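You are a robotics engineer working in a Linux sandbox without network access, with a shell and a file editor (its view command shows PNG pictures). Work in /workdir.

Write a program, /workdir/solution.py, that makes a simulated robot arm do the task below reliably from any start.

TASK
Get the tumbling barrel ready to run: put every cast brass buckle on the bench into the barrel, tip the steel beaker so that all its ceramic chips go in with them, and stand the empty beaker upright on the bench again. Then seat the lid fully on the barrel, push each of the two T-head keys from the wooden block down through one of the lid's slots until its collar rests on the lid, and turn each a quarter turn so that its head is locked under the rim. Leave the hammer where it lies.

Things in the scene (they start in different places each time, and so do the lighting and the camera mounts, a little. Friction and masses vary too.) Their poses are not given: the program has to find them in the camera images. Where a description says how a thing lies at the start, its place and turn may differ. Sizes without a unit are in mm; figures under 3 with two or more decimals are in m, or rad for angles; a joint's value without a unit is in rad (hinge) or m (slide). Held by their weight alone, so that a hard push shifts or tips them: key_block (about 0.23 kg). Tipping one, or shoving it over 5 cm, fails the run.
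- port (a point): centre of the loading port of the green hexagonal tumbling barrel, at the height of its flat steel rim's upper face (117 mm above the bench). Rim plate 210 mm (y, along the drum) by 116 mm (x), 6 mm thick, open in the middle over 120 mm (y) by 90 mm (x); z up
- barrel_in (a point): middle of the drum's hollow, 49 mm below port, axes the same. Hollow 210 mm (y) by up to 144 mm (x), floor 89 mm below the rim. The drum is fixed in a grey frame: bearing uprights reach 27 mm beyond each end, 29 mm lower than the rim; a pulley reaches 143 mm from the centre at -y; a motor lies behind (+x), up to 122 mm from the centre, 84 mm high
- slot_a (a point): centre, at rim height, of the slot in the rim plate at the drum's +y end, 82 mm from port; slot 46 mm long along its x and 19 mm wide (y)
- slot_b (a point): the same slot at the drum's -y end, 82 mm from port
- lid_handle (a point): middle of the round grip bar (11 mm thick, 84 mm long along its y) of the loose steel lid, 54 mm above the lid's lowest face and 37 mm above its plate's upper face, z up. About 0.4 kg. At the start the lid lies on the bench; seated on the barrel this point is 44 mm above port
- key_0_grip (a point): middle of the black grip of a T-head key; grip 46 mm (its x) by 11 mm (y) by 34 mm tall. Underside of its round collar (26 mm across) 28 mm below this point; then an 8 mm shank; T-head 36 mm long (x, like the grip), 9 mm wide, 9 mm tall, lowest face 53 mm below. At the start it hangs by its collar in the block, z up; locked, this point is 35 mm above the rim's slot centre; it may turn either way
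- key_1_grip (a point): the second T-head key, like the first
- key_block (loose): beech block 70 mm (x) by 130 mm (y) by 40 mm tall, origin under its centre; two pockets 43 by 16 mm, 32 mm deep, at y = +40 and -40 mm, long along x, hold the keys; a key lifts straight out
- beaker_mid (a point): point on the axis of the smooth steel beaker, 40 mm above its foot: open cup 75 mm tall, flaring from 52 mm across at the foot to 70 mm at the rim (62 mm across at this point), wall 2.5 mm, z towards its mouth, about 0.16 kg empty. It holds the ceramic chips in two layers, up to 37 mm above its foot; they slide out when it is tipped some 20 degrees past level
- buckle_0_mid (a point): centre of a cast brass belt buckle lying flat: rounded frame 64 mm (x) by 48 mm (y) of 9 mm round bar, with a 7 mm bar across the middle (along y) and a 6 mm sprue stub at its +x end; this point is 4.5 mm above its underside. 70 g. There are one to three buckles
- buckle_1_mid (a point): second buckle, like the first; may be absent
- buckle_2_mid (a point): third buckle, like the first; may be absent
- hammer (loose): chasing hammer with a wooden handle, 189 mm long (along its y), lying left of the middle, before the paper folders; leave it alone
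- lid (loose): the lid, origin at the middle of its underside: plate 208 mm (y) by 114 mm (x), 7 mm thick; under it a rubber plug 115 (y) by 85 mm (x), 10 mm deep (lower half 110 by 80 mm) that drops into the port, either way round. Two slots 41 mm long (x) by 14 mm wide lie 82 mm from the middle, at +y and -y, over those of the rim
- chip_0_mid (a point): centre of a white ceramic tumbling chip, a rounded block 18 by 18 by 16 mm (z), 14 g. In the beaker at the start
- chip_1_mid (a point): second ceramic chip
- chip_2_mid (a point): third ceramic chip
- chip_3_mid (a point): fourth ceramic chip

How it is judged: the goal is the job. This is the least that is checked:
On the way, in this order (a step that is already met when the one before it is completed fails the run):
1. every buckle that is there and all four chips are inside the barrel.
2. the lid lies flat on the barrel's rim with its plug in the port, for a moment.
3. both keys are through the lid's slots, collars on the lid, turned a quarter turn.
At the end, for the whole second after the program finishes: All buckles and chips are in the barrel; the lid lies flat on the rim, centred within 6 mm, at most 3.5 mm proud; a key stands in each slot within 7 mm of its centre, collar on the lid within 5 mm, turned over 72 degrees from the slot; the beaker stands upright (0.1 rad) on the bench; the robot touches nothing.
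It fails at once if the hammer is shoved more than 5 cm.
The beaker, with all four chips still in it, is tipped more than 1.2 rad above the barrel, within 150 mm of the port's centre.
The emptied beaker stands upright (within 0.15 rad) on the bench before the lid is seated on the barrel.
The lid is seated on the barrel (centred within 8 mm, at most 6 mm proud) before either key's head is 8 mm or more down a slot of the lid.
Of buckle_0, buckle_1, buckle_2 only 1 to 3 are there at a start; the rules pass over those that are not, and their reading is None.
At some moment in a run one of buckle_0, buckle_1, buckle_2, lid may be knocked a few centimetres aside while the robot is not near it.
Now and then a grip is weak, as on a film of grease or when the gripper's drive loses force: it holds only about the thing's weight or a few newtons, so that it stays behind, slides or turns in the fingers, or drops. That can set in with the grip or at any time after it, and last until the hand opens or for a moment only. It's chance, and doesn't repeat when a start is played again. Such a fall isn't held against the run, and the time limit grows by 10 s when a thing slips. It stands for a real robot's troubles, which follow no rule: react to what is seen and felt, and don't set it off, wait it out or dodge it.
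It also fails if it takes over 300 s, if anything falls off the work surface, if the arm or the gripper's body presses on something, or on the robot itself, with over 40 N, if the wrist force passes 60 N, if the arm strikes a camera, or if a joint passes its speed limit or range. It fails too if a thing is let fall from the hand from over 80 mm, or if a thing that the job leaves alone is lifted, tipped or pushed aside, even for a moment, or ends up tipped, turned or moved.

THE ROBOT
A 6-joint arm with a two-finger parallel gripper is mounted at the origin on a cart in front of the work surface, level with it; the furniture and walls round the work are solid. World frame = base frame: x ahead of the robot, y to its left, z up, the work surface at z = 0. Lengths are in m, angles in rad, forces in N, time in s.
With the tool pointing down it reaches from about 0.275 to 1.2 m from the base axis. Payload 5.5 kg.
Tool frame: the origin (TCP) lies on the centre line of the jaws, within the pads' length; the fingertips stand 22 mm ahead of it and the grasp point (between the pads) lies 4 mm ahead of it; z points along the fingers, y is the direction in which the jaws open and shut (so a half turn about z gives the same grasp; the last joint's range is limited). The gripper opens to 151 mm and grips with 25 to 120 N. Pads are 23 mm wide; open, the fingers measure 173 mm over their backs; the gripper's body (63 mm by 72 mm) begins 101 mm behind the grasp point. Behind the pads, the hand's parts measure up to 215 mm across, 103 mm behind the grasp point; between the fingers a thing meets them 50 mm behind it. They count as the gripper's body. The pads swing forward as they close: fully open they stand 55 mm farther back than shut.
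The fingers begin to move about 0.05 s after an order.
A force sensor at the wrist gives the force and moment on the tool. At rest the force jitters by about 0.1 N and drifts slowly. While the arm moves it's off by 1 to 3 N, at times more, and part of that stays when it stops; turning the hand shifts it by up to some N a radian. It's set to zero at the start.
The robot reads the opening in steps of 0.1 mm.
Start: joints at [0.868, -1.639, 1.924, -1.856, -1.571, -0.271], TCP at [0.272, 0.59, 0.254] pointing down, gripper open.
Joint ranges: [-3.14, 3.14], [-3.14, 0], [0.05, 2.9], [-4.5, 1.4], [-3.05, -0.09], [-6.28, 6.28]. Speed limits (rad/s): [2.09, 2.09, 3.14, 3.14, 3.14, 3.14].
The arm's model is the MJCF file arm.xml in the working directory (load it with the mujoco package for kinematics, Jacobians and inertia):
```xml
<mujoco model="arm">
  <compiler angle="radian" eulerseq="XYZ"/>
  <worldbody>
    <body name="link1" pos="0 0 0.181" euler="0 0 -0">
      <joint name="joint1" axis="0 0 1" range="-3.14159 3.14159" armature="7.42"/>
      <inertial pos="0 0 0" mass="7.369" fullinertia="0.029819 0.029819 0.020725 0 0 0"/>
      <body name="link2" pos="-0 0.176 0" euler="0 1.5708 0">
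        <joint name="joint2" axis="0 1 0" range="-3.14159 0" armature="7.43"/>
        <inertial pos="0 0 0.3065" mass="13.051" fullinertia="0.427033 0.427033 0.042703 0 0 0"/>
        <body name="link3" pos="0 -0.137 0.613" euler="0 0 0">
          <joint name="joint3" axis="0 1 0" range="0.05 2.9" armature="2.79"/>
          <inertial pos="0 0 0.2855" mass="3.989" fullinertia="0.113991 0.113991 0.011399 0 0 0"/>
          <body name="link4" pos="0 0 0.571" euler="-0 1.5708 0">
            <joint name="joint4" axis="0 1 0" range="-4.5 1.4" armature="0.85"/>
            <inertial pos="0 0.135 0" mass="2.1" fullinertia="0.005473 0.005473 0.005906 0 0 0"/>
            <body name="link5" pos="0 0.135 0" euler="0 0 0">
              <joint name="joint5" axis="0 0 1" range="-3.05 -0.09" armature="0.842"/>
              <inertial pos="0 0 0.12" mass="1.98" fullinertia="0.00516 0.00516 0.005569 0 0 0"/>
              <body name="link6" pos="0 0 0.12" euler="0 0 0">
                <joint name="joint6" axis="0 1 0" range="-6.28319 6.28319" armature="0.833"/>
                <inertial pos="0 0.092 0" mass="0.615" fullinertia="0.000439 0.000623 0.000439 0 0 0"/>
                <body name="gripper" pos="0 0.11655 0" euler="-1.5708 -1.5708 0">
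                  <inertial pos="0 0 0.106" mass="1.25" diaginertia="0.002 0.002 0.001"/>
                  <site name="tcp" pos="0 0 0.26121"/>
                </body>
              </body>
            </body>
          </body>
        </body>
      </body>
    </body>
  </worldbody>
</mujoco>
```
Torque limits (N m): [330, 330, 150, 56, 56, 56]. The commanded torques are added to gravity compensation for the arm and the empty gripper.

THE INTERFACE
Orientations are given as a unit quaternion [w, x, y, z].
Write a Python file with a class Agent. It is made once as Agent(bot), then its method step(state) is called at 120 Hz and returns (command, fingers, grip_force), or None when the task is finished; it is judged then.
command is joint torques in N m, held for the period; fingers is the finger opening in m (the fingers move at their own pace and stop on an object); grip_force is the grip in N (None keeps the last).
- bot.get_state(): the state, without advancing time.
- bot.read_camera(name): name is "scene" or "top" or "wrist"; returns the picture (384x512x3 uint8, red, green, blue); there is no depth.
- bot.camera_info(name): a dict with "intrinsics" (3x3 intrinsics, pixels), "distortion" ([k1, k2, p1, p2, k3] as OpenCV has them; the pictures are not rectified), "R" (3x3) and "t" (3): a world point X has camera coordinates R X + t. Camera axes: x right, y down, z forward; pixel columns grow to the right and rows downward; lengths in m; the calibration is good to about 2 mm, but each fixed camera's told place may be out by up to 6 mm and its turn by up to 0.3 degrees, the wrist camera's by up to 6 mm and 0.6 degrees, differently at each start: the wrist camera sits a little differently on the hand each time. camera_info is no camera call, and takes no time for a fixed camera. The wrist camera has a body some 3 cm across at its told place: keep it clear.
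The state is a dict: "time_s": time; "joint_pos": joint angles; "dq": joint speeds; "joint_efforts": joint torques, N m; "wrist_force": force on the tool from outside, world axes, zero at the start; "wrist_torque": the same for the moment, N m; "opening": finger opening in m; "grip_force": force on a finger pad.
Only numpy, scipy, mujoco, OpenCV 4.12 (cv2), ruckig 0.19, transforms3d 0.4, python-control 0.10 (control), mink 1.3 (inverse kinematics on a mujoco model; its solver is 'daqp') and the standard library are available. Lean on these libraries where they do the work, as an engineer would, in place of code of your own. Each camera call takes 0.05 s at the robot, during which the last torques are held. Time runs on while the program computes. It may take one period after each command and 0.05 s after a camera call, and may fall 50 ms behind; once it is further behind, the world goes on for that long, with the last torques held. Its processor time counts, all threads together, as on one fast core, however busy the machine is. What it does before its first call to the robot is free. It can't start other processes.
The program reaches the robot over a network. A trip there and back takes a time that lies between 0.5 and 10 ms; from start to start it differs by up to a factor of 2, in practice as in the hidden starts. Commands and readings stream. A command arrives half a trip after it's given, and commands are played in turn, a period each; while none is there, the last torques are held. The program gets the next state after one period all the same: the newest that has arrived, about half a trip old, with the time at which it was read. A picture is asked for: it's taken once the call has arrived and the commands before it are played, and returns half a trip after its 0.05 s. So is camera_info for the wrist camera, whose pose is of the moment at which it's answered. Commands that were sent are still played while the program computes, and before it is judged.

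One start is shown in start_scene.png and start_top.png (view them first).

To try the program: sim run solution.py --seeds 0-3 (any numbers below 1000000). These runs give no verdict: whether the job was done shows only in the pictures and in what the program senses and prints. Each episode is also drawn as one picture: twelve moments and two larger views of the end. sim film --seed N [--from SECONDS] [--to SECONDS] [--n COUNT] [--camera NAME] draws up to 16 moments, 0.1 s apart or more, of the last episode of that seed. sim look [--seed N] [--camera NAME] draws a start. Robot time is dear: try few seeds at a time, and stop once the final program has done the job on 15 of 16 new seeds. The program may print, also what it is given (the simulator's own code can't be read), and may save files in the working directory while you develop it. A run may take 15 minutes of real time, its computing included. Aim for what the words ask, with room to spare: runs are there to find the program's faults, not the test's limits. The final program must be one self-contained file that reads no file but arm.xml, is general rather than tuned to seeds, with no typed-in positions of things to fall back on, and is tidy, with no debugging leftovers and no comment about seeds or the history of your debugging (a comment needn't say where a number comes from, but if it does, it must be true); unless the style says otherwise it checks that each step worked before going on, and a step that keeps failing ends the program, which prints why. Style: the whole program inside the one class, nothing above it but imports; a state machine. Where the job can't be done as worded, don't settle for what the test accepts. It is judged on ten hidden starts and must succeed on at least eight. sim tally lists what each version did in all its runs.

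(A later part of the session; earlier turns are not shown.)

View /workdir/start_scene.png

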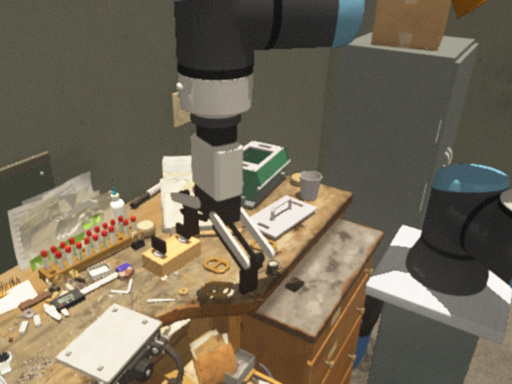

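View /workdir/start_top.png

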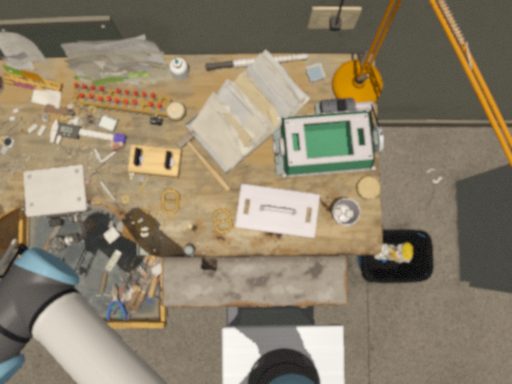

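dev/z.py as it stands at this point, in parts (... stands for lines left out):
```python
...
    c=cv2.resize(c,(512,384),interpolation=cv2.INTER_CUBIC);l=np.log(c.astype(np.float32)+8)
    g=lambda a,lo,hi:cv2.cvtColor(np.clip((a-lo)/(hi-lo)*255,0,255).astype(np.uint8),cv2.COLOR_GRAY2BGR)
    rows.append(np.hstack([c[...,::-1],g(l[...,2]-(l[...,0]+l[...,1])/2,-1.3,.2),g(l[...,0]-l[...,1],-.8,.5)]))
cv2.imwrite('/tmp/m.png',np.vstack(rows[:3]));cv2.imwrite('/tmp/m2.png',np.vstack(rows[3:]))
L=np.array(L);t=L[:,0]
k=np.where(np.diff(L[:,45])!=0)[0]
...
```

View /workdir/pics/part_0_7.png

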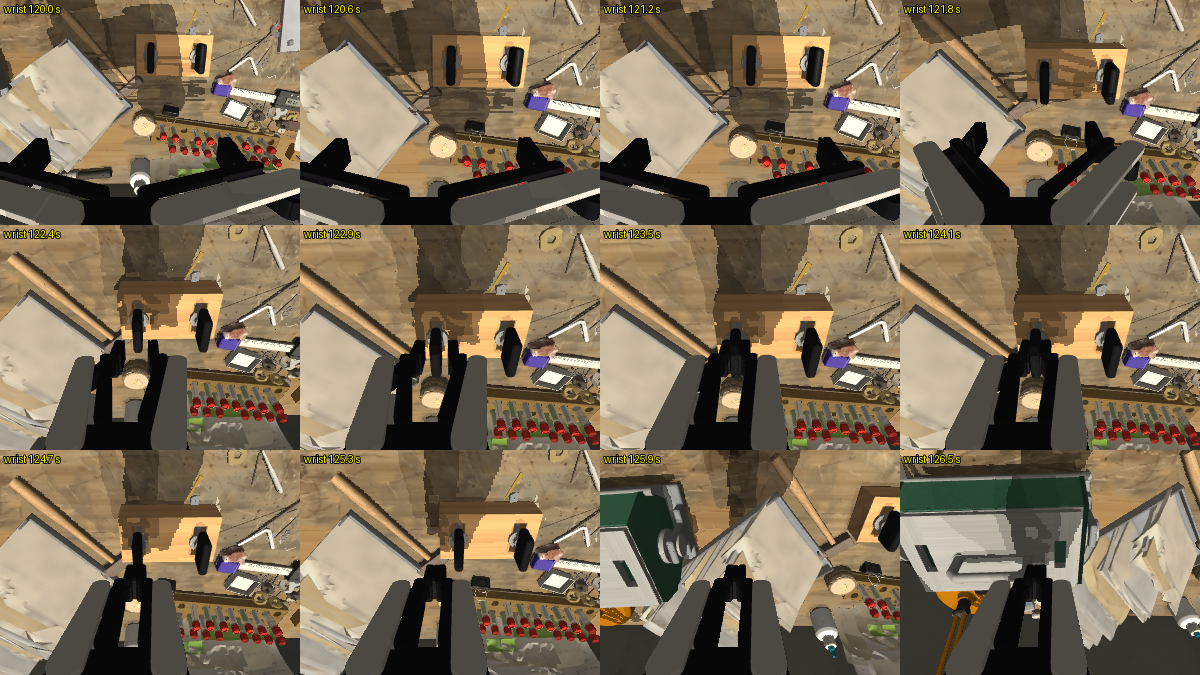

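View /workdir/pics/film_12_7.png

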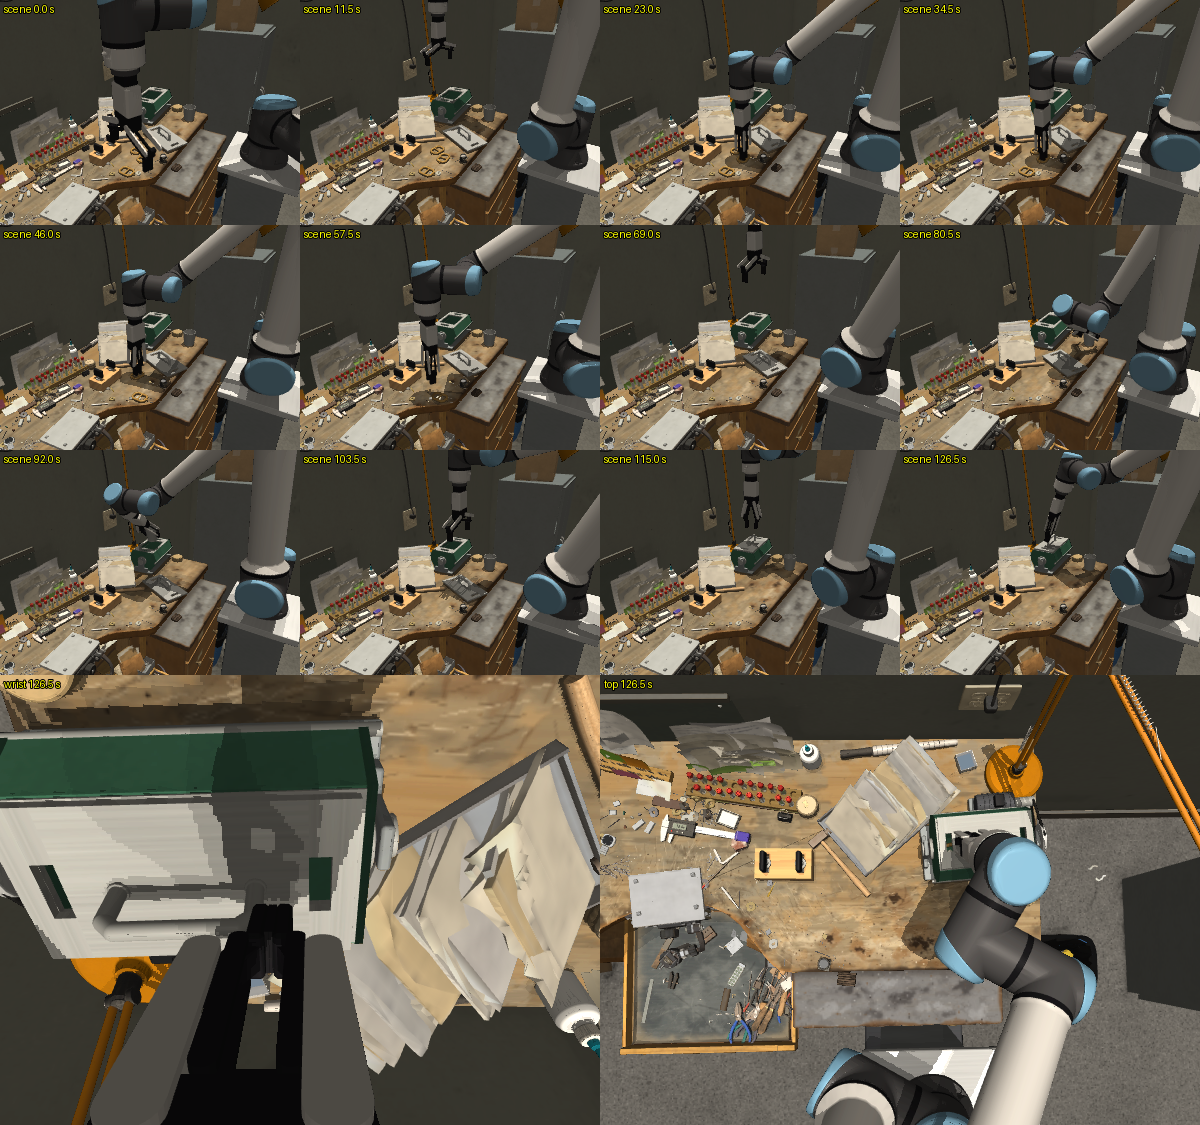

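```bash
cd /workdir; ls data dev; wc -l solution.py; python - <<'E'
exec(open('/workdir/dev/off.py').read())
o=[]
for tag in ['083407','083716','084150','084528_8332','084528_8330','084528_8328']:
    A,V,D=load(tag);row=[]
    vs=[v for v in V if v.st=='grasp_beaker'][1:2]+[v for v in V if v.st=='stand_beaker'][:1]
    for v in vs:
        p=run(A.find('beaker',v,0.,(.3,.55,-.3,-.05),(0,1),support=.45))[0]
        a=np.linspace(0,6.283,24);px=A.pixels(v,p[:3]+np.c_[.031*np.cos(a),.031*np.sin(a),a*0+.075])
        m=cv2.fillConvexPoly(np.zeros((384,512),np.uint8),np.int32(np.rint(px)),1)>0
        im=cv2.blur(v.image.astype(np.float32),(3,3));l=np.log(im+8);y=(l[...,0]+l[...,1])/2-l[...,2]
        ok=m&(cv2.dilate(v.image.max(2),np.ones((3,3)))<245);ref=np.percentile(y[ok],25)
        print(tag,v.st,m.sum(),ok.sum(),[(int((ok&(y>ref+t)).sum())) for t in (.04,.05,.06,.07,.08,.1)])
        c=px.mean(0).astype(int);s=np.s_[c[1]-45:c[1]+45,c[0]-45:c[0]+45]
        row+=[v.image[s][...,::-1],cv2.cvtColor(np.uint8(np.clip((y-ref)*1500+50,0,255)*ok)[s],cv2.COLOR_GRAY2BGR)]
    if len(row)==4:o.append(np.hstack(row))
    for v in [v for v in V if v.st=='insert_key']:
        x=np.arange(.010,.04,.002);print('  key',np.exp(-cv2.remap(v.dark,np.float32(A.pixels(v,A.apply(v.hand@np.linalg.inv(A.hand_frame(A.along_tool([0,0,.003,0,.3,0],-.004))),np.c_[x,x*0,x*0-.015]))[None]),None,1)[0]).astype(int)-8)
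cv2.imwrite('/tmp/m.png',cv2.resize(np.vstack(o),None,fx=3,fy=3))
E
```

View /tmp/m.png

```text
data:
e1.pkl
r_083005_8328.pkl
r_083152_8328.pkl
r_083407_8328.pkl
r_083716_8328.pkl
r_084150_8329.pkl
r_084528_8328.pkl
r_084528_8330.pkl
r_084528_8332.pkl

dev:
clr.py
e0.py
e1.py
go.sh
h.py
log.py
off.py
show.py
t1.py
t2.py
vis.py
wrap.py
x_lamp.py
z.py
760 solution.py
083407 grasp_beaker 3826 3826 [1051, 973, 678, 6, 0, 0]
083716 grasp_beaker 3782 3746 [890, 759, 610, 249, 0, 0]
083716 stand_beaker 3942 3942 [0, 0, 0, 0, 0, 0]
084150 grasp_beaker 3738 2943 [591, 514, 432, 337, 150, 0]
084150 stand_beaker 3824 2464 [0, 0, 0, 0, 0, 0]
  key [ 32  33  35  31  31  33  39 102 102 104 104 120 131 131 129]
  key [ 35  35  38  34  36  35  46 115 115 117 116 116 117 115 112]
  key [ 30  28  29  32  29  26  70 102 102 100 106 126 132 133 131]
  key [ 30  31  29  28  30  33  73 100 102 104 100 100 102 101  98]
084528_8332 grasp_beaker 3796 3796 [1246, 1216, 1183, 1139, 1103, 990]
084528_8332 stand_beaker 3810 3810 [0, 0, 0, 0, 0, 0]
  key [ 28  28  27  25  26  30  43 112 125 126 129 151 150 150 147]
  key [ 28  24  30  27  25  24  41 111 123 122 124 124 122 122 112]
  key [ 27  27  25  27  28  24  41 115 127 127 128 149 158 161 157]
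  key [ 22  31  28  23  28  22  29  28 103 116 118 114 117 116 116]
084528_8330 grasp_beaker 3808 3693 [1109, 1065, 1016, 955, 867, 1]
084528_8330 stand_beaker 3796 3796 [0, 0, 0, 0, 0, 0]
  key [ 33  29  34  30  34  31  69 131 142 142 143 190 246 245 243]
  key [ 32  38  32  35  36  29  75 138 150 151 152 151 150 152 142]
  key [ 30  32  32  32  29  29  84 129 138 139 141 214 246 245 243]
  key [ 33  38  33  32  32  33  84 128 142 141 142 139 141 140 128]
084528_8328 grasp_beaker 3844 3844 [329, 219, 155, 99, 52, 0]
084528_8328 stand_beaker 3855 3855 [103, 0, 0, 0, 0, 0]
  key [ 24  30  28  27  27  30  37 117 172 170 170 179 183 182 182]
  key [ 22  21  23  20  28  24  19  32  27 137 156 154 157 157 157]
  key [ 27  23  26  23  24  25  32 110 163 162 160 163 168 167 170]
  key [ 27  25  22  22  27  24  27 102 157 158 158 158 159 159  94]
```

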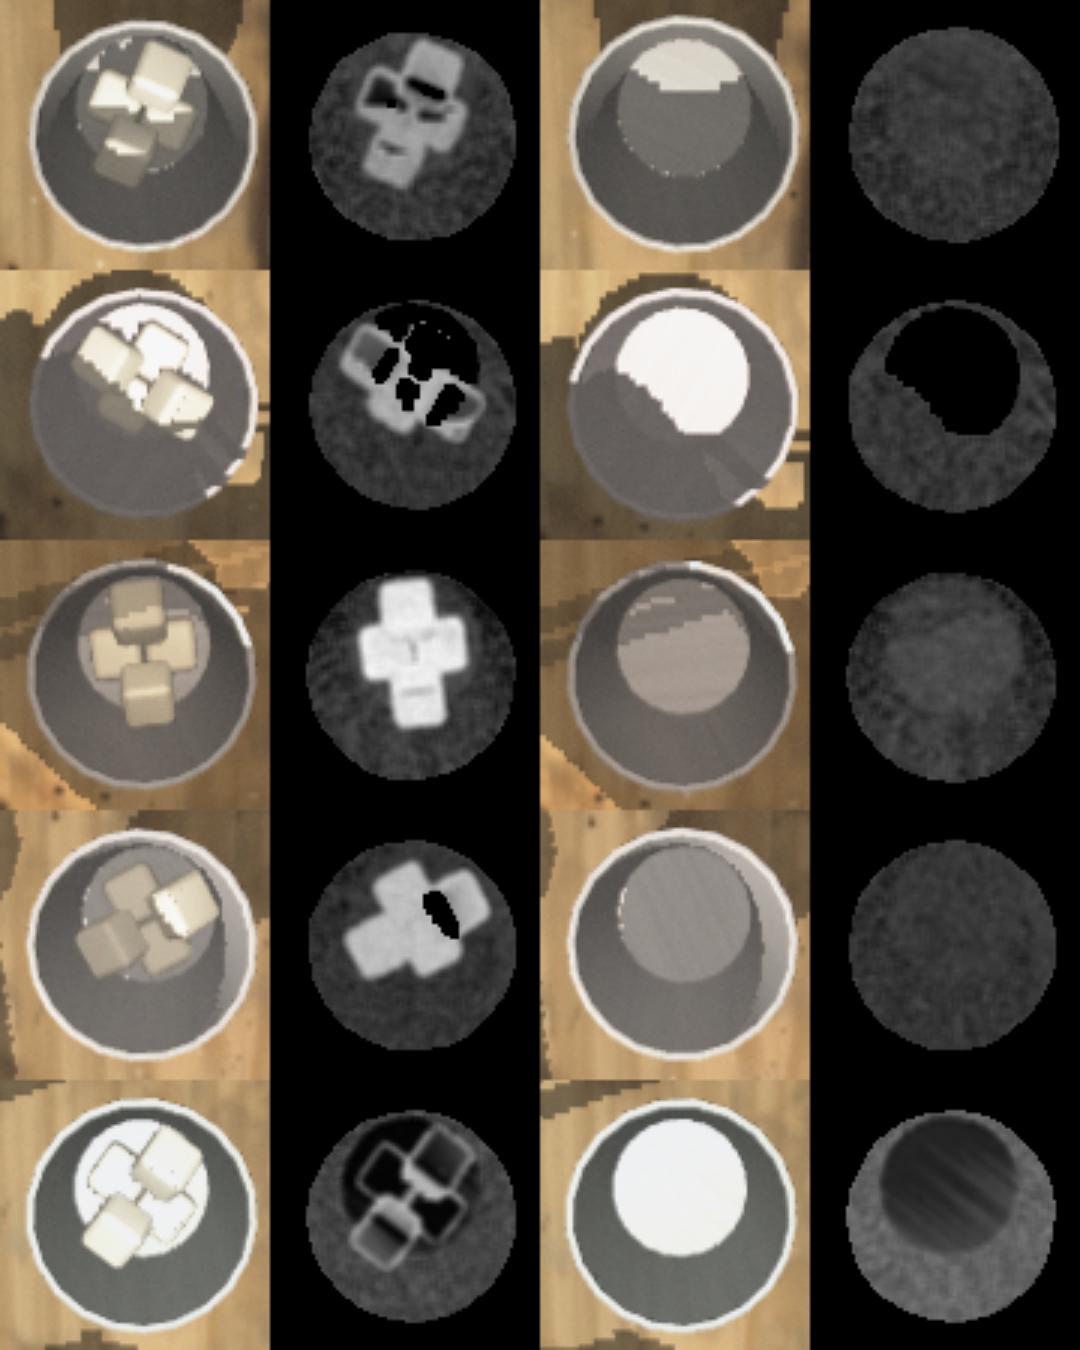

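```bash
cd /workdir; cp solution.py dev/v1.py; python - <<'E'
s=open('solution.py').read()
def R(a,b):
    global s
    assert s.count(a)==1,a
    s=s.replace(a,b)
def B(a,b,new):
    global s
    i=s.index(a);j=s.index(b,i) if b else len(s)
    s=s[:i]+new+s[j:]

B("    PERIOD = ","    # ------------------------------------------------------------------ set-up",'''    PERIOD = 1 / 120
    WORK_AREA = (0.28, 0.82, -0.30, 0.52)   # x and y limits of the searches
    TRAVEL_Z = 0.22                         # the empty hand clears everything from here up
    OPEN = 0.151
    TIP = 0.022                             # fingertips ahead of the TCP, fingers shut
    PAD = 0.004                             # grasp point ahead of the TCP, fingers shut

    RIM_Z = 0.117
    LID_TOP_Z = RIM_Z + 0.007
    BUCKLE_Z = 0.0045                       # heights of the things' origins above what they rest on
    LID_Z = 0.010
    KEY_ON_COLLAR_Z = 0.028
    KEY_ON_HEAD_Z = 0.053
    BLOCK_Z = 0.040

    BEAKER_GRIP_Z = 0.040
    BEAKER_TILT = np.radians(48)            # with POUR_TILT, tips the beaker by 128 degrees
    POUR_TILT = np.radians(80)
    KEY_TILT = 0.3                          # keeps the wrist from under the lamp's arm

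''')
B("        self.barrel = self.lid = ","        self.bot = bot",'''        self.barrel = self.lid = self.beaker = self.beaker_hold = self.dropped_buckle = None
        self.buckles, self.keys, self.loaded, self.poured, self.locked = [], [], 0, False, 0
        self.held_width = self.lost_at = None

''')
R('''        try:
            next(self.machine)''','''        if self.held_width and self.lost_at is None and state["opening"] < 0.5 * self.held_width:
            self.lost_at = self.pose[:3].copy()
        try:
            next(self.machine)''')
R("state = self.survey\n        try:","state = self.survey\n        try:")

R('''    @staticmethod
    def extrinsics(info):''','''    def hand_pose(self, matrix, near_yaw):
        """The pose of a hand frame, its overall turn lying nearest to a given yaw."""
        m = matrix[:3, :3] * (1, -1, -1)
        total = self.nearest(np.arctan2(m[1, 0] - m[0, 1], m[0, 0] + m[1, 1]), near_yaw, 2 * np.pi)
        yaw = self.nearest(np.arctan2(m[1, 2], m[0, 2]), total) if np.hypot(*m[:2, 2]) > 1e-6 else total
        tilt = np.arctan2(m[0, 2] * np.cos(yaw) + m[1, 2] * np.sin(yaw), m[2, 2])
        return np.r_[matrix[:3, 3], yaw, tilt, total - yaw]

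    def hold(self, thing, grasp, near_yaw):
        """The hand pose for a grasp given in the frame of a thing that is the same half turned."""
        poses = [self.hand_pose(self.frame(thing) @ self.frame([0, 0, 0, turn, 0, 0]) @ self.hand_frame(grasp),
                                near_yaw) for turn in (0, np.pi)]
        return min(poses, key=lambda pose: abs(pose[3] + pose[5] - near_yaw))

    def along_tool(self, pose, distance):
        return np.r_[self.apply(self.hand_frame(pose), (0, 0, distance)), pose[3:]]

    @staticmethod
    def extrinsics(info):''')
R('''    def shifted(self, pose''','''    @staticmethod
    def lamp_line(x):
        """A lamp's arm overhangs the bench; a raised wrist clears it left of this y."""
        return 0.5 * x - 0.415

    @staticmethod
    def circle(radius, z, count=24):
        angles = np.linspace(0, 2 * np.pi, count, endpoint=False)
        return np.c_[radius * np.cos(angles), radius * np.sin(angles), np.full(count, z)]

    def shifted(self, pose''')
R('''    # ------------------------------------------------------------------ motion
''','''    def clearance(self, pose, opening):
        """The least room that a hand pose leaves to the barrel, the lid, the lamp and the arm's base."""
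        try:
            self.forward(self.inverse(pose, self.q))
        except self.Stop:
            return -np.inf
        wrist, forearm_end = self.data.body("link6").xpos, self.data.body("link4").xpos
        gaps = [np.linalg.norm(forearm_end[:2]) - 0.185]
        if wrist[2] > 0.53:
            gaps.append(wrist[1] - self.lamp_line(wrist[0]) + 0.03)
        points = self.apply(self.hand_frame(pose), self.hand_points(opening))
        for thing, centre_z, half in ((self.barrel, -0.06, (0.078, 0.140, 0.06)), (self.lid, 0, (0.057, 0.104, 0.007)),
                                      (self.lid, 0.025, (0.006, 0.048, 0.025))):
            outside = abs(self.local(thing, points) - (0, 0, centre_z)) - half
            gaps.append((np.linalg.norm(np.maximum(outside, 0), axis=1) + np.minimum(outside.max(1), 0)).min())
        return min(gaps)

    # ------------------------------------------------------------------ motion
''')
B("    def lost(self):","    def move(self, goal",'''    def follow(self, poses, speed=0.4, turn_speed=1.6, guard=30.0, until=None):
        """Moves the hand through evenly spaced poses. False if it ended early: at once on a
        change of force over the guard, or by braking when the until test came true."""
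        knots, joints = np.linspace(0, 1, len(poses)), [self.q]
        for pose in poses[1:]:
            joints.append(self.inverse(pose, joints[-1]))
        joint_path, hand_path = CubicSpline(knots, joints), CubicSpline(knots, poses)
        length = max(np.linalg.norm(hand_path(knots, 1)[:, :3], axis=1).max(), 1e-4)
        sweep = max(abs(joint_path(knots, 1)).max(), 1e-4)
        planner, plan, timing = ruckig.Ruckig(1), ruckig.InputParameter(1), ruckig.Trajectory(1)
        acceleration = min(1.2 / length, 4.0 / sweep)
        plan.target_position = [1.0]
        plan.max_velocity = [min(speed / length, turn_speed / sweep)]
        plan.max_acceleration, plan.max_jerk = [acceleration], [10 * acceleration]
        planner.calculate(plan, timing)
        yield
        start, rest, complete = self.state["time_s"], self.force(12), True
        while True:
            elapsed = self.state["time_s"] - start
            (s,), (ds,), (dds,) = timing.at_time(min(elapsed, timing.duration))
            self.pose, self.q, self.dq = hand_path(s), joint_path(s), joint_path(s, 1) * ds
            self.ddq = joint_path(s, 1) * dds + joint_path(s, 2) * ds ** 2
            if elapsed >= timing.duration:
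                return complete
            if np.linalg.norm(self.force() - rest) > guard:
                self.pose[:3] = self.forward(self.state["joint_pos"])[:3, 3]
                self.q, self.dq, self.ddq = self.inverse(self.pose, self.q), np.zeros(6), np.zeros(6)
                return False
            if complete and until is not None and until():
                plan.control_interface = ruckig.ControlInterface.Velocity
                plan.current_position, plan.current_velocity, plan.current_acceleration = [s], [ds], [dds]
                planner.calculate(plan, timing)
                start, complete = self.state["time_s"], False
            yield

''')
B("    def travel(self, goal):","    def touch(",'''    def travel(self, goal):
        """Takes the empty hand to a pose, passing over the barrel only at the travel height."""
        line = np.linspace(self.pose[:3], goal[:3], 20)
        near_barrel = (abs(self.local(self.barrel, line)[:, :2]) < (0.19, 0.24)).all(1).any()
        floor = self.TRAVEL_Z if near_barrel else 0.12
        rise = np.r_[self.pose[:2], max(self.pose[2], floor), self.pose[3:]]
        for pose in (rise, np.r_[goal[:2], max(goal[2], floor), goal[3:]], goal):
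            if abs(pose - self.pose).max() > 1e-4 and not (yield from self.move(pose)):
                raise self.Stop("the hand ran into something")

''')
B("    def open_to(self","    # ------------------------------------------------------------------ shapes",'''    # ------------------------------------------------------------------ gripping

    def open_to(self, opening):
        self.fingers, self.held_width = opening, None
        end = self.state["time_s"] + 1.5
        while abs(self.state["opening"] - opening) > 0.001 and self.state["time_s"] < end:
            yield

    def close_on(self, width, force, give=0.0065):
        """Shuts the fingers gently, the hand rising as the pads swing forward against the thing.
        True if they hold something of the given width firmly; the pads give on thin bars."""
        self.grip, rest = force, self.force()[2]
        while self.fingers > width - give - 0.005:
            self.fingers -= self.PERIOD * (0.12 if self.fingers > width + 0.004 else 0.03)
            self.pose[2] += 0.0015 * self.PERIOD * max(self.force()[2] - rest - 1.0, 0.0)
            self.q = self.inverse(self.pose, self.q)
            yield
        self.fingers = 0.0
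        yield from self.wait(0.15)
        self.held_width, self.lost_at = self.state["opening"], None
        return max(width - give, 0.001) < self.held_width < width + 0.002 and not self.weak()

    def grasp(self, pose, opening, width, force, give=0.0065, stand_off=0.045):
        """Comes in along the tool axis and grips. Backs out again, returning False, if that fails."""
        self.fingers = opening
        yield from self.travel(self.along_tool(pose, -stand_off))
        yield from self.open_to(opening)
        if (yield from self.move(self.along_tool(pose, -0.012), speed=0.07, guard=8)):
            yield from self.move(pose, speed=0.025, guard=6)
        if np.linalg.norm(self.pose[:3] - pose[:3]) < 0.002 and (yield from self.close_on(width, force, give)):
            return True
        yield from self.release(opening, stand_off)
        return False

    def release(self, opening, stand_off=0.045):
        yield from self.open_to(opening)
        yield from self.move(self.along_tool(self.pose, -stand_off), speed=0.15)

    def lost(self):
        """Whether the fingers have closed past the thing that they held."""
        return self.lost_at is not None

    def weak(self):
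        return self.lost() or self.state["grip_force"] < 0.5 * self.grip

    def carry(self, *poses, speed=0.3, until=None):
        """Moves a held thing from pose to pose. False, and stopped, once it is lost or the test comes true."""
        for pose in poses:
            if not (yield from self.move(pose, speed=speed, guard=20, until=until or self.lost)):
                return False
        return not self.lost()

    def lift(self, z):
        """Lifts a held thing straight up. False if the grip gives on the way."""
        return self.carry(np.r_[self.pose[:2], z, self.pose[3:]], speed=0.2, until=self.weak)

    def set_down(self, z, opening, stand_off=0.045):
        """Lowers a held thing, which may have slid, until it rests with the hand near height z; lets go."""
        if not self.lost():
            if self.pose[2] > z + 0.035:
                yield from self.move_z(z + 0.03, speed=0.2, guard=10)
            yield from self.touch(z - 0.002, speed=0.025)
        yield from self.release(opening, stand_off)

''')
B("        box, outline = self.rectangle","    # ------------------------------------------------------------------ vision",'''        def key_grip(dx, dy, dz):
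            rounded = [(3 - 3 * np.cos(a), np.sign(a) * (dz / 2 - 3) + 3 * np.sin(a))
                       for a in (0.8, 0.4, 0.01, -0.01, -0.4, -0.8)]
            return shape("dark", 0.3, np.pi, outline(box(dx, dy), rounded, 1.5, margin=3))

        box, outline = self.rectangle, self.outline
        rim, plate, thin = [(0, 0), (0, -6)], [(0, 7), (0, 0)], [(0, 0)]
        window = np.array([(3.5, -15), (16.5, -15), (23, -8.5), (23, 8.5), (16.5, 15), (3.5, 15)])
        lid_slots = [outline(box(41, 14, y), plate, 2, hole=True) for y in (-82, 82)]
        return dict(
            barrel=shape("grey", 0.15, np.pi, outline(box(116, 210), thin * 2), outline(box(90, 120), rim, hole=True),
                         *[outline(box(46, 19, y), rim, hole=True) for y in (-82, 82)]),
            lid=shape("grey", 0.15, np.pi, outline(box(114, 208), plate), *lid_slots),
            lid_slots=shape("grey", 0.10, np.pi, *lid_slots),
            beaker=shape("grey", 0.15, 0, outline(self.circle(35, 0, 48)[:, :2], [(0, 75), (9, 0)])),
            buckle=shape("vivid", 0.15, np.pi, outline(box(64, 48, cut=11.5), thin, 3),
                         outline(window, thin, 3, hole=True), outline(-window, thin, 3, hole=True)),
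            key_pair=shape("dark", 0.5, np.pi, *[outline(box(46, 14, y), thin, 2) for y in (-40, 40)]),
            key=key_grip(46, 11, 34),
            key_flat=key_grip(46, 34, 11),      # a fallen key's shank runs along y, one way or the other
            key_on_edge=key_grip(11, 34, 46))

''')
R("""        pose[1] = max(pose[1], 0.5 * pose[0] - 0.415)   # a lamp's arm overhangs the bench beyond this line
""","""        pose[1] = max(pose[1], self.lamp_line(pose[0]))
""")
R("""        yield from self.travel(pose)
        yield from self.open_to(self.OPEN)
        return (yield from self.picture("wrist"))
""","""        yield from self.travel(pose)
        yield from self.open_to(self.OPEN)
        return (yield from self.picture("wrist"))

    def look_twice(self, point, distance=0.32):
        \"\"\"Two views from different places, which together give heights and tilts.\"\"\"
        views = []
        for aside in (0.3, -0.15):
            yaw = 0.0 if point[0] > self.barrel[0] - 0.08 and point[1] < self.barrel[1] + 0.2 else np.pi
            views.append((yield from self.look(point, yaw, distance, aside if yaw == 0 else -aside)))
        return views
""")
R("""            yield from self.wait(0.015)
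""","""            yield from self.wait(flat.size * 1.5e-7 + 1e-3)
""")
B("    def around(self",None,'''    @staticmethod
    def around(point, radius):
        return point[0] - radius, point[0] + radius, point[1] - radius, point[1] + radius

    def find(self, name, view, z, area=None, free=(0, 1, 3), count=1, support=0.6):
        """The poses of a level shape at height z that a wrist view bears out."""
        found = []
        for guess in (yield from self.search(name, view, z, area, count)):
            pose, share = yield from self.fit(name, guess, [view], free, reaches=(6, 4, 3))
            if share > support:
                found.append(pose)
        return found

    def locate(self, guesses, views, area, support=0.6):
        """Finds things that may lie askew, from guesses of (shape, height). Returns (shape, pose), best first."""
        found = []
        for name, z in guesses:
            for pose in (yield from self.search(name, views[-1], z, area, 3, least=0.3)):
                pose, _ = yield from self.fit(name, pose, views[-1:], reaches=(8, 4))
                pose, _ = yield from self.fit(name, pose, views, (0, 1, 2, 3), (12, 6))
                pose, share = yield from self.fit(name, pose, views, range(6), (6, 4, 3, 3))
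                if share > support and abs(pose[2] - z) < 0.03 and abs(pose[4:]).max() < 0.9:
                    found.append((share, name, pose))
        return [entry[1:] for entry in sorted(found, key=lambda entry: -entry[0])]

    def chips_in(self, view, beaker):
        """Whether a view into the beaker (a frame) shows chips, which are yellower than its steel."""
        mouth = np.int32(self.pixels(view, self.apply(beaker, self.circle(0.029, 0.075))))
        inside = cv2.fillConvexPoly(np.zeros(view.dark.shape, np.uint8), mouth, 1) > 0
        usable = inside & (cv2.dilate(view.image.max(2), np.ones((3, 3))) < 220)
        red, green, blue = np.log(cv2.blur(view.image.astype(np.float32), (3, 3))[usable] + 8).T
        yellow = (red + green) / 2 - blue
        return usable.any() and np.sum(yellow > np.percentile(yellow, 30) + 0.05) > 0.02 * inside.sum()

    # ------------------------------------------------------------------ states: finding things

    def survey(self):
        """Finds the barrel, the lid, the beaker and the keys roughly, from the top camera."""
        view, found = (yield from self.picture("top")), []
        for name, z in (("barrel", self.RIM_Z), ("lid", self.LID_Z), ("beaker", 0.0),
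                        ("key_pair", self.BLOCK_Z + self.KEY_ON_COLLAR_Z)):
            poses = yield from self.search(name, view, z, count=1)
            if not poses:
                return self.retry(self.survey, f"no {name} in the top view")
            found.append(poses[0])
        self.barrel, self.lid, self.beaker, pair = found
        self.keys = [self.shifted(pair, y=y) for y in (-0.04, 0.04)]
        return self.calibrate

    def calibrate(self):
        """Fits the barrel's pose and the wrist camera's mount to views from several places and sides."""
        views = []
        for yaw, distance, aside in ((0, 0.33, 0.35), (0, 0.33, 0.0), (np.pi / 2, 0.42, 0.0),
                                     (np.pi / 2, 0.42, 0.3), (np.pi, 0.36, -0.3)):
            views.append((yield from self.look(self.barrel, yaw, distance, aside)))
        rough = yield from self.find("barrel", views[1], self.RIM_Z, self.around(self.barrel, 0.16), support=0.2)
        if not rough:
            return self.retry(self.calibrate, "the barrel is not where the top view showed it", 1)
        self.barrel, share = yield from self.fit("barrel", rough[0], views, reaches=(18, 12, 8, 4, 3, 3),
                                                 calibrate=True)
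        if share < 0.6:
            return self.retry(self.calibrate, "the views of the barrel disagree", 1)
        return self.find_buckles

    def lane(self, y, z, like):
        """A hand pose over the strip of bench before the barrel and the hammer, turned like another."""
        return np.r_[self.barrel[0] - 0.175, y, z, like[3:]]

    def over_barrel(self, point):
        return (abs(self.local(self.barrel, point[:3])[:2]) < (0.072, 0.105)).all()

    def outside_barrel(self, pose):
        return not self.over_barrel(pose) or pose[2] > self.RIM_Z - 0.015

    # ------------------------------------------------------------------ states: buckles

    def find_buckles(self):
        """Scans the bench; the job moves on only when a scan shows no buckle."""
        self.buckles = []
        x0, x1, y0, y1 = self.WORK_AREA
        for share in (0.7, 0.35):
            view = yield from self.look(np.array([x0 + 0.4 * (x1 - x0), y0 + share * (y1 - y0), 0]), np.pi, 0.56)
            for pose in (yield from self.find("buckle", view, self.BUCKLE_Z, count=5, support=0.55)):
                known = any(np.linalg.norm(pose[:2] - other[:2]) < 0.02 for other in self.buckles)
                if not known and abs(self.local(self.barrel, pose[:3])[:2] / (0.1, 0.12)).max() > 1:
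                    self.buckles.append(pose)
        if self.buckles:
            return self.grasp_buckle
        return self.grasp_beaker if self.loaded else self.retry(self.find_buckles, "no buckle found", 1)

    def grasp_buckle(self):
        """Takes a buckle by its middle bar, which needs no room beside it."""
        guess = self.buckles.pop(0)
        view = yield from self.look(guess, np.pi)
        found = yield from self.find("buckle", view, self.BUCKLE_Z, self.around(guess, 0.08), support=0.9)
        if not found:
            self.dropped_buckle = guess
            return self.seek_buckle
        return (yield from self.take_buckle(found[0]))

    def seek_buckle(self):
        """Looks closely for a buckle that fell, and may lie on or against something."""
        near = np.r_[self.dropped_buckle[:2], self.RIM_Z * self.over_barrel(self.dropped_buckle)]
        views = yield from self.look_twice(near, 0.38)
        guesses = [("buckle", z + self.BUCKLE_Z) for z in (0.0, 0.02, self.RIM_Z)]
        for _, pose in (yield from self.locate(guesses, views, self.around(near, 0.13), support=0.55)):
            if self.outside_barrel(pose):
                return (yield from self.take_buckle(pose))
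        self.loaded += self.over_barrel(near)
        return self.retry(self.find_buckles, "no buckle lies near where one was missed")

    def take_buckle(self, buckle):
        grasp = self.hold(buckle, [0, 0, self.TIP - self.BUCKLE_Z + 0.0005, np.pi / 2, 0, 0], np.pi)
        if (yield from self.grasp(grasp, 0.013, 0.007, 35)):
            return self.load_buckle
        self.dropped_buckle = buckle
        return self.retry(self.seek_buckle, "no firm grip on a buckle", 6)

    def load_buckle(self):
        """Lowers the buckle through the port and lets it go near the drum's floor."""
        spot = self.shifted(self.barrel, y=(0.02, -0.015, 0.005)[self.loaded % 3])
        above = np.array([*spot[:2], self.RIM_Z + 0.075, spot[3] + np.pi, 0, 0])
        if self.over_barrel(self.pose):
            route = [np.r_[self.pose[:2], above[2], self.pose[3:]]]
        else:
            route = [np.r_[self.pose[:2], 0.12, self.pose[3:]], self.lane(self.barrel[1] + 0.12, above[2], above)]
        if (yield from self.carry(*route, above)):
            yield from self.move_z(self.RIM_Z - 0.045 + self.TIP, speed=0.08, guard=10)
        delivered = self.pose[2] < self.RIM_Z + 0.01 and self.over_barrel(self.pose) and not self.lost()
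        yield from self.open_to(0.014)
        yield from self.wait(0.3)
        if not delivered:
            self.dropped_buckle = self.lost_at if self.lost() else self.pose.copy()
            return self.retry(self.seek_buckle, "a buckle slipped on its way into the drum")
        self.loaded += 1
        yield from self.move_z(self.TRAVEL_Z - 0.03, speed=0.2)
        yield from self.move(np.r_[self.barrel[0], self.barrel[1] + 0.05, self.TRAVEL_Z, self.pose[3:]])
        return self.grasp_buckle if self.buckles else self.find_buckles

    # ------------------------------------------------------------------ states: beaker

    def see_beaker(self):
        """Updates the standing beaker's pose. Returns the view, or None if it shows no upright beaker."""
        view = yield from self.look(self.beaker + (0, 0, 0.04, 0, 0, 0), -np.pi / 2, 0.38)
        found = yield from self.find("beaker", view, 0.0, self.around(self.beaker, 0.13), (0, 1), 2, support=0.45)
        if not found:
            return None
        self.beaker = found[0]
        return view

    def grasp_beaker(self):
        """Takes the beaker by its sides, the hand leaning towards the middle of the bench."""
        view = yield from self.look(self.lid, -np.pi / 2, 0.45)
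        lids = yield from self.find("lid", view, self.LID_Z, self.around(self.lid, 0.2), support=0.5)
        self.lid = lids[0] if lids else self.lid
        if (yield from self.see_beaker()) is None:
            return self.retry(self.grasp_beaker, "no upright beaker found", 1)
        options = []
        for swing in np.radians(np.arange(-25, 21, 5)):
            pose = [*self.beaker[:2], self.BEAKER_GRIP_Z, swing - np.pi / 2, -self.BEAKER_TILT, 0]
            pose = self.along_tool(pose, self.setback(0.065) - self.PAD)
            options.append((min(self.clearance(pose, 0.084), 0.025) - 0.01 * abs(swing), pose))
            yield
        room, self.beaker_hold = max(options, key=lambda option: option[0])
        if room < -0.02:
            raise self.Stop("there is no room for the hand at the beaker")
        if (yield from self.grasp(self.beaker_hold, 0.084, 0.069, 60, give=0.009, stand_off=0.075)):
            return self.pour
        return self.retry(self.grasp_beaker, "no firm grip on the beaker")

    def pour_path(self, in_hand):
        """Hand poses that tip the beaker by spinning the hand, its mouth just over the port."""
        walls = np.vstack([self.circle(0.026, 0.0), self.circle(0.035, 0.075)])
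        points = np.vstack([self.apply(in_hand, walls), self.hand_points(0.065)])
        poses = np.linspace([0, 0, 0, -np.pi / 2, -self.BEAKER_TILT, 0],
                            [0, 0, 0, -np.pi / 2, -self.POUR_TILT, np.pi], 25)
        frames = [self.hand_frame(pose) for pose in poses]
        poses[:, :2] = [self.barrel[:2] - self.apply(hand @ in_hand, (0, 0, 0.075))[:2] for hand in frames]
        poses[:, 2] = self.RIM_Z + 0.009 - min(self.apply(hand, points)[:, 2].min() for hand in frames)
        return poses

    def pour(self):
        """Tips the chips into the port, and breaks off if the grip gives."""
        in_hand = np.linalg.inv(self.hand_frame(self.beaker_hold)) @ self.frame(self.beaker)
        path, self.poured = self.pour_path(in_hand), False
        if (yield from self.lift(path[0, 2] + 0.01)):
            if (yield from self.carry(path[0], speed=0.25, until=self.weak)):
                if (yield from self.follow(path, turn_speed=0.9, guard=20, until=self.weak)):
                    yield from self.wait(0.3)
                    view = yield from self.picture("wrist")
                    self.poured = not self.chips_in(view, view.hand @ in_hand)
                yield from self.carry(path[0] + (0, 0, 0.01, 0, 0, 0))
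        return self.stand_beaker

    def stand_beaker(self):
        """Puts the beaker back. Pouring swings its foot away from the hand, so the hand stops a little short."""
        home = self.beaker_hold.copy()
        if self.poured and np.linalg.norm(np.maximum(abs(self.local(self.lid, self.beaker[:3])[:2])
                                                     - (0.057, 0.104), 0)) > 0.05:
            home[:2] -= 0.008 * np.array([np.cos(home[3]), np.sin(home[3])])
        if not self.lost():
            yield from self.carry(np.r_[home[:2], self.pose[2], home[3:]])
        if self.lost():
            self.beaker[:2] = self.lost_at[:2]
            yield from self.move_z(self.TRAVEL_Z)
        yield from self.set_down(home[2] - 0.006, 0.084, 0.075)
        return self.check_beaker

    def check_beaker(self):
        view = yield from self.see_beaker()
        if view is None:
            return self.retry(self.check_beaker, "the beaker is not standing on the bench", 1)
        if not self.poured or self.chips_in(view, self.frame(self.beaker)):
            return self.retry(self.grasp_beaker, "the beaker was not seen to be emptied", 3)
        return self.grasp_lid

    # ------------------------------------------------------------------ states: lid

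    def grasp_lid(self):
        view = yield from self.look(self.lid, 0.0, 0.42)
        found = yield from self.find("lid", view, self.LID_Z, self.around(self.lid, 0.2), support=0.75)
        if not found:
            return self.seek_lid
        self.lid = found[0]
        return self.take_lid

    def seek_lid(self):
        """Looks closely for a lid that lies askew, on the bench or on the barrel."""
        on_barrel = self.over_barrel(self.lid)
        views = yield from self.look_twice(np.r_[self.lid[:2], self.RIM_Z * on_barrel], 0.42)
        guesses = [("lid", z + self.LID_Z) for z in (0.0, 0.03, self.RIM_Z)] + [("lid_slots", self.RIM_Z + 0.005)]
        for _, pose in (yield from self.locate(guesses, views, self.around(self.lid, 0.22), support=0.5)):
            is_bare_rim = np.linalg.norm(pose[:2] - self.barrel[:2]) < 0.004 and pose[2] < self.RIM_Z - 0.004
            if not is_bare_rim:
                self.lid = pose
                return self.take_lid
        return self.retry(self.seek_lid, "the lid was not found", 1)

    def lid_hold(self, lid):
        return self.hold(lid, [0, 0, 0.041 + self.PAD, np.pi / 2, 0, 0], np.pi / 2)

    def take_lid(self):
        grasp = self.lid_hold(self.lid)
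        if (yield from self.grasp(grasp, 0.035, 0.011, 70)):
            if (yield from self.lift(self.lid_hold(self.barrel)[2] + 0.04)):
                return self.seat_lid
            yield from self.set_down(grasp[2], 0.035)
        return self.retry(self.check_lid if self.over_barrel(self.lid) else self.grasp_lid, "no firm grip on the lid")

    def seat_lid(self):
        seat = self.lid_hold(self.barrel)
        if (yield from self.carry(np.r_[seat[:2], self.pose[2], seat[3:]])):
            yield from self.touch(seat[2] - 0.003, guard=9, speed=0.025)
        self.lid = np.r_[self.lost_at if self.lost() else self.barrel[:3], self.barrel[3:]]
        yield from self.release(0.035, max(self.TRAVEL_Z - self.pose[2], 0.0))
        return self.check_lid if self.over_barrel(self.lid) else self.retry(self.seek_lid, "the lid dropped")

    def check_lid(self):
        """Measures the lid by its slots; a lid that is not down in the port is taken up again."""
        views = yield from self.look_twice(self.barrel)
        lid, share = yield from self.fit("lid_slots", self.barrel, views, (0, 1, 2, 3), (10, 6, 4, 3))
        if share < 0.5:
            return self.retry(self.seek_lid, "the lid is not on the port")
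        self.lid, offset = lid, self.local(self.barrel, lid[:3])
        if abs(offset[:2]).max() > 0.0033 or offset[2] > 0.002:
            return self.retry(self.take_lid, "the lid is not down in the port")
        self.lid[2] = self.RIM_Z
        return self.find_key

    # ------------------------------------------------------------------ states: keys

    def key_in_slot(self):
        """The pose of the present key when it has been pushed down its slot; the far slot is first."""
        return self.shifted(self.lid, y=(-0.082, 0.082)[self.locked], z=0.007 + self.KEY_ON_COLLAR_Z)

    def key_grasp(self):
        """The grasp in a key's frame: the pads on the faces of its grip, the hand leaning along them."""
        return self.along_tool([0, 0, 0.003, 0, self.KEY_TILT, 0], -self.PAD)

    def key_slid(self):
        """Whether the end of the held key's black grip has moved in the wrist view."""
        view = yield from self.picture("wrist")
        key = view.hand @ np.linalg.inv(self.hand_frame(self.key_grasp()))
        x = np.arange(0.012, 0.045, 0.0005)
        line = self.pixels(view, self.apply(key, np.c_[x, np.zeros_like(x), np.full_like(x, -0.015)]))
        dark = cv2.remap(cv2.blur(view.dark, (3, 3)), np.float32(line[None]), None, cv2.INTER_LINEAR)[0]
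        return abs(x[np.argmax(dark < np.median(dark[:8]) - 0.45)] - 0.0225) > 0.0035

    def find_key(self):
        guess = self.keys[self.locked]
        view = yield from self.look(guess, np.pi, 0.27)
        found = yield from self.find("key", view, guess[2], self.around(guess, 0.05), support=0.75)
        if not found:
            return self.seek_key
        self.keys[self.locked] = found[0]
        return self.take_key

    def seek_key(self):
        """Looks closely for a key that is out of place: upright or fallen, on the bench, the block or the lid."""
        last, other = self.keys[self.locked], self.keys[1 - self.locked]
        on_barrel = self.over_barrel(last)
        near_barrel = np.linalg.norm(last[:2] - self.barrel[:2]) < 0.2
        guesses = [("key", 0.06), ("key_flat", 0.02), ("key_on_edge", 0.025), ("key_flat", self.BLOCK_Z + 0.02)]
        if near_barrel:
            guesses[-1:] = [(name, self.LID_TOP_Z + z) for name, z in
                            (("key", 0.035), ("key_flat", 0.02), ("key_on_edge", 0.025))]
        wide = self.tries["the key was not found"] % 2
        views = yield from self.look_twice(np.r_[last[:2], self.RIM_Z * on_barrel], 0.45 if wide else 0.34)
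        for name, pose in (yield from self.locate(guesses, views, self.around(last, 0.25 if wide else 0.13), 0.65)):
            if np.linalg.norm(pose[:3] - other[:3]) > 0.025:
                self.keys[self.locked], self.fallen_width = pose, 0.046 if name == "key_flat" else 0.011
                return self.take_key if name == "key" else self.stand_key
        return self.retry(self.seek_key, "the key was not found", 3)

    def stand_key(self):
        """Picks up a fallen key by its grip and stands it on its head, to be taken again from above."""
        lying, width = self.frame(self.keys[self.locked]), self.fallen_width
        centre = lying[:3, 3]
        floor = max(z for z in (0.0, self.BLOCK_Z, self.LID_TOP_Z) if z < max(centre[2], 0.001))

        def resting_gap(side):
            """How far off the floor the head or collar would be, were the grip at this end of the key."""
            axis = side * lying[:3, 1]
            head = centre[2] - 0.0485 * axis[2] - (0.0045 if width > 0.02 else 0.018)
            collar = centre[2] - 0.0265 * axis[2] - 0.013
            return abs(min(head, collar) - floor)

        axis = min((-1, 1), key=resting_gap) * lying[:3, 1]
        jaws = lying[:3, 0] * np.sign(np.cross(axis, lying[:3, 0])[2])
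        key = np.eye(4)
        key[:3] = np.c_[np.cross(jaws, axis), jaws, axis, centre]
        opening, options = width + 0.014, []
        for lean in np.radians(np.arange(35, 81, 5)):
            for depth in (0.015, 0.010, 0.005):
                grasp = self.along_tool([0, 0, 0, 0, -lean, 0], depth + self.setback(width) - self.TIP)
                pose = self.hand_pose(key @ self.hand_frame(grasp), 0.0)
                if self.apply(self.hand_frame(pose), self.hand_points(width))[:, 2].min() > floor + 0.0015:
                    room = min(self.clearance(pose, opening), 0.015)
                    options.append((room + 0.5 * depth - 0.01 * lean, grasp, pose))
                    break
            yield
        if not options or max(option[0] for option in options) < -0.03:
            return self.retry(self.seek_key, "there is no room for the hand at the fallen key", 1)
        _, grasp, pose = max(options, key=lambda option: option[0])
        if not (yield from self.grasp(pose, opening, width, 60)):
            return self.retry(self.seek_key, "no firm grip on the fallen key")
        spot = self.lane(self.barrel[1] + 0.16, self.KEY_ON_HEAD_Z, [0, 0, 0, -np.pi / 2, 0, 0])
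        stand = self.hand_pose(self.frame(spot) @ self.hand_frame(grasp), -np.pi / 2)
        z = self.TRAVEL_Z - 0.02 if np.linalg.norm(centre[:2] - self.barrel[:2]) < 0.17 else 0.14
        yield from self.carry(np.r_[pose[:2], z, pose[3:]], np.r_[stand[:2], z, stand[3], 0, 0],
                              np.r_[stand[:2], 0.12, stand[3:]])
        yield from self.set_down(stand[2] - 0.006, opening)
        self.keys[self.locked] = np.r_[self.lost_at, 0, 0, 0] if self.lost() else spot
        return self.retry(self.seek_key if self.lost() else self.find_key, "a fallen key was picked up")

    def take_key(self):
        key, seated = self.keys[self.locked], self.key_in_slot()
        in_slot = np.linalg.norm(key[:3] - seated[:3]) < 0.009
        grasp = self.hold(key, self.key_grasp(), seated[3] + (0.75 if in_slot else 1.0) * np.pi)
        if (yield from self.grasp(grasp, 0.026, 0.011, 50)):
            if in_slot:
                return self.turn_key
            if (yield from self.lift(grasp[2] + 0.05)) and not (yield from self.key_slid()):
                return self.insert_key
            yield from self.set_down(grasp[2], 0.026)
        return self.retry(self.seek_key if self.over_barrel(key) else self.find_key, "no firm grip on a key", 6)

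    def insert_key(self):
        """Carries the key round the hammer, and lowers it until its collar meets the lid."""
        seat = self.hold(self.key_in_slot(), self.key_grasp(), np.pi)
        above = seat + (0, 0, 0.038, 0, 0, 0)
        route = [self.lane(self.barrel[1] + 0.03, above[2], seat), above]
        if self.pose[1] > self.barrel[1] + 0.2:
            route[:0] = [self.lane(y, self.pose[2], seat) for y in (self.pose[1], self.barrel[1] + 0.15)]
        yield from self.carry(*route, speed=0.35)
        for along, across in [(0, 0)] + [(side * d, 0) for d in (4, 8, 12) for side in (1, -1)] + [(0, 3), (0, -3)]:
            if self.lost():
                break
            place = self.shifted(self.key_in_slot(), along / 1000, across / 1000)
            yield from self.move(np.r_[self.hold(place, self.key_grasp(), np.pi)[:2], self.pose[2:]])
            yield from self.touch(seat[2] - 0.002, speed=0.025)
            if self.pose[2] < seat[2] + 0.019:
                return self.turn_key
            yield from self.move_z(self.pose[2] + 0.004)
        if not self.lost():
            raise self.Stop("the key does not go into its slot")
        self.keys[self.locked] = np.r_[self.lost_at, 0, 0, 0]
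        return self.retry(self.seek_key, "a key dropped")

    def turn_key(self):
        """Turns the key about its shank until it lies across the slot."""
        yield from self.move_z(self.pose[2] + 0.0007)
        pivot = self.along_tool(self.pose, self.PAD)
        turns = np.linspace(0, self.lid[3] + np.pi / 2 - pivot[3] - pivot[5], 15)
        path = np.array([self.along_tool(pivot + (0, 0, 0, turn, 0, 0), -self.PAD) for turn in turns])
        yield from self.follow(path, turn_speed=1.0, guard=15)
        yield from self.open_to(0.026)
        yield from self.move_z(self.TRAVEL_Z, speed=0.15)
        return self.check_key

    def check_key(self):
        goal = self.key_in_slot() + (0, 0, 0, np.pi / 2, 0, 0)
        views = yield from self.look_twice(goal, 0.29)
        key, share = yield from self.fit("key", goal, views, (0, 1, 2, 3), (10, 6, 4, 3))
        miss = abs(key - goal)
        self.keys[self.locked] = key if share > 0.6 else goal
        if share <= 0.6 or np.hypot(*miss[:2]) > 0.006 or miss[2] > 0.004 or miss[3] > np.radians(10):
            return self.retry(self.seek_key, "a key is not locked in its slot")
        self.locked += 1
        return self.find_key if self.locked < 2 else None
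''')
R("self.held_width = self.lost_at = None","self.held_width = self.lost_at = self.fallen_width = None")
open('solution.py','w').write(s)
E
python - <<'E'
exec(open('/workdir/dev/off.py').read())
for tag in ['083716','084150','084528_8332','084528_8330','084528_8328']:
    A,V,D=load(tag);o=[]
    g=[v for v in V if v.st=='grasp_beaker'][1];P=[v for v in V if v.st=='pour'];e=[v for v in V if v.st=='stand_beaker'][0]
    fb=lambda v:A.frame(run(A.find('beaker',v,0.,(.3,.55,-.3,-.05),(0,1),support=.45))[0])
    ih=np.linalg.inv(P[0].hand)@fb(g)
    print(tag,A.chips_in(g,fb(g)),A.chips_in(e,fb(e)),[bool(A.chips_in(v,v.hand@ih)) for v in P],end=' ')
    for v in [v for v in V if v.st=='insert_key']:
        def pic(n):
            return v;yield
        A.picture=pic;print(run(A.key_slid()),end=' ')
    print()
for _ in range(200):
    p=np.r_[np.random.rand(3),np.random.uniform(-3,3),np.random.uniform(-1.4,1.4),np.random.uniform(-3,3)]
    assert np.allclose(A.hand_frame(A.hand_pose(A.hand_frame(p),1.)),A.hand_frame(p))
print(A.hold([.5,.2,.068,.2,0,0],A.key_grasp(),np.pi),A.lid_hold([.5,0,.01,-1.2,0,0]))
E
```

```text
083716 True False [True, True, False, False] 
084150 True False [True, False, False, False] False False False False 
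084528_8332 True False [False, False, False, False] False False False False 
084528_8330 True False [True, True, False, False] False False False False 
084528_8328 False False [False, True, False, False] False True False False 
[0.4988 0.1998 0.0748 3.3416 0.3    0.    ] [ 0.5     0.      0.055   0.3708 -0.      0.    ]
```

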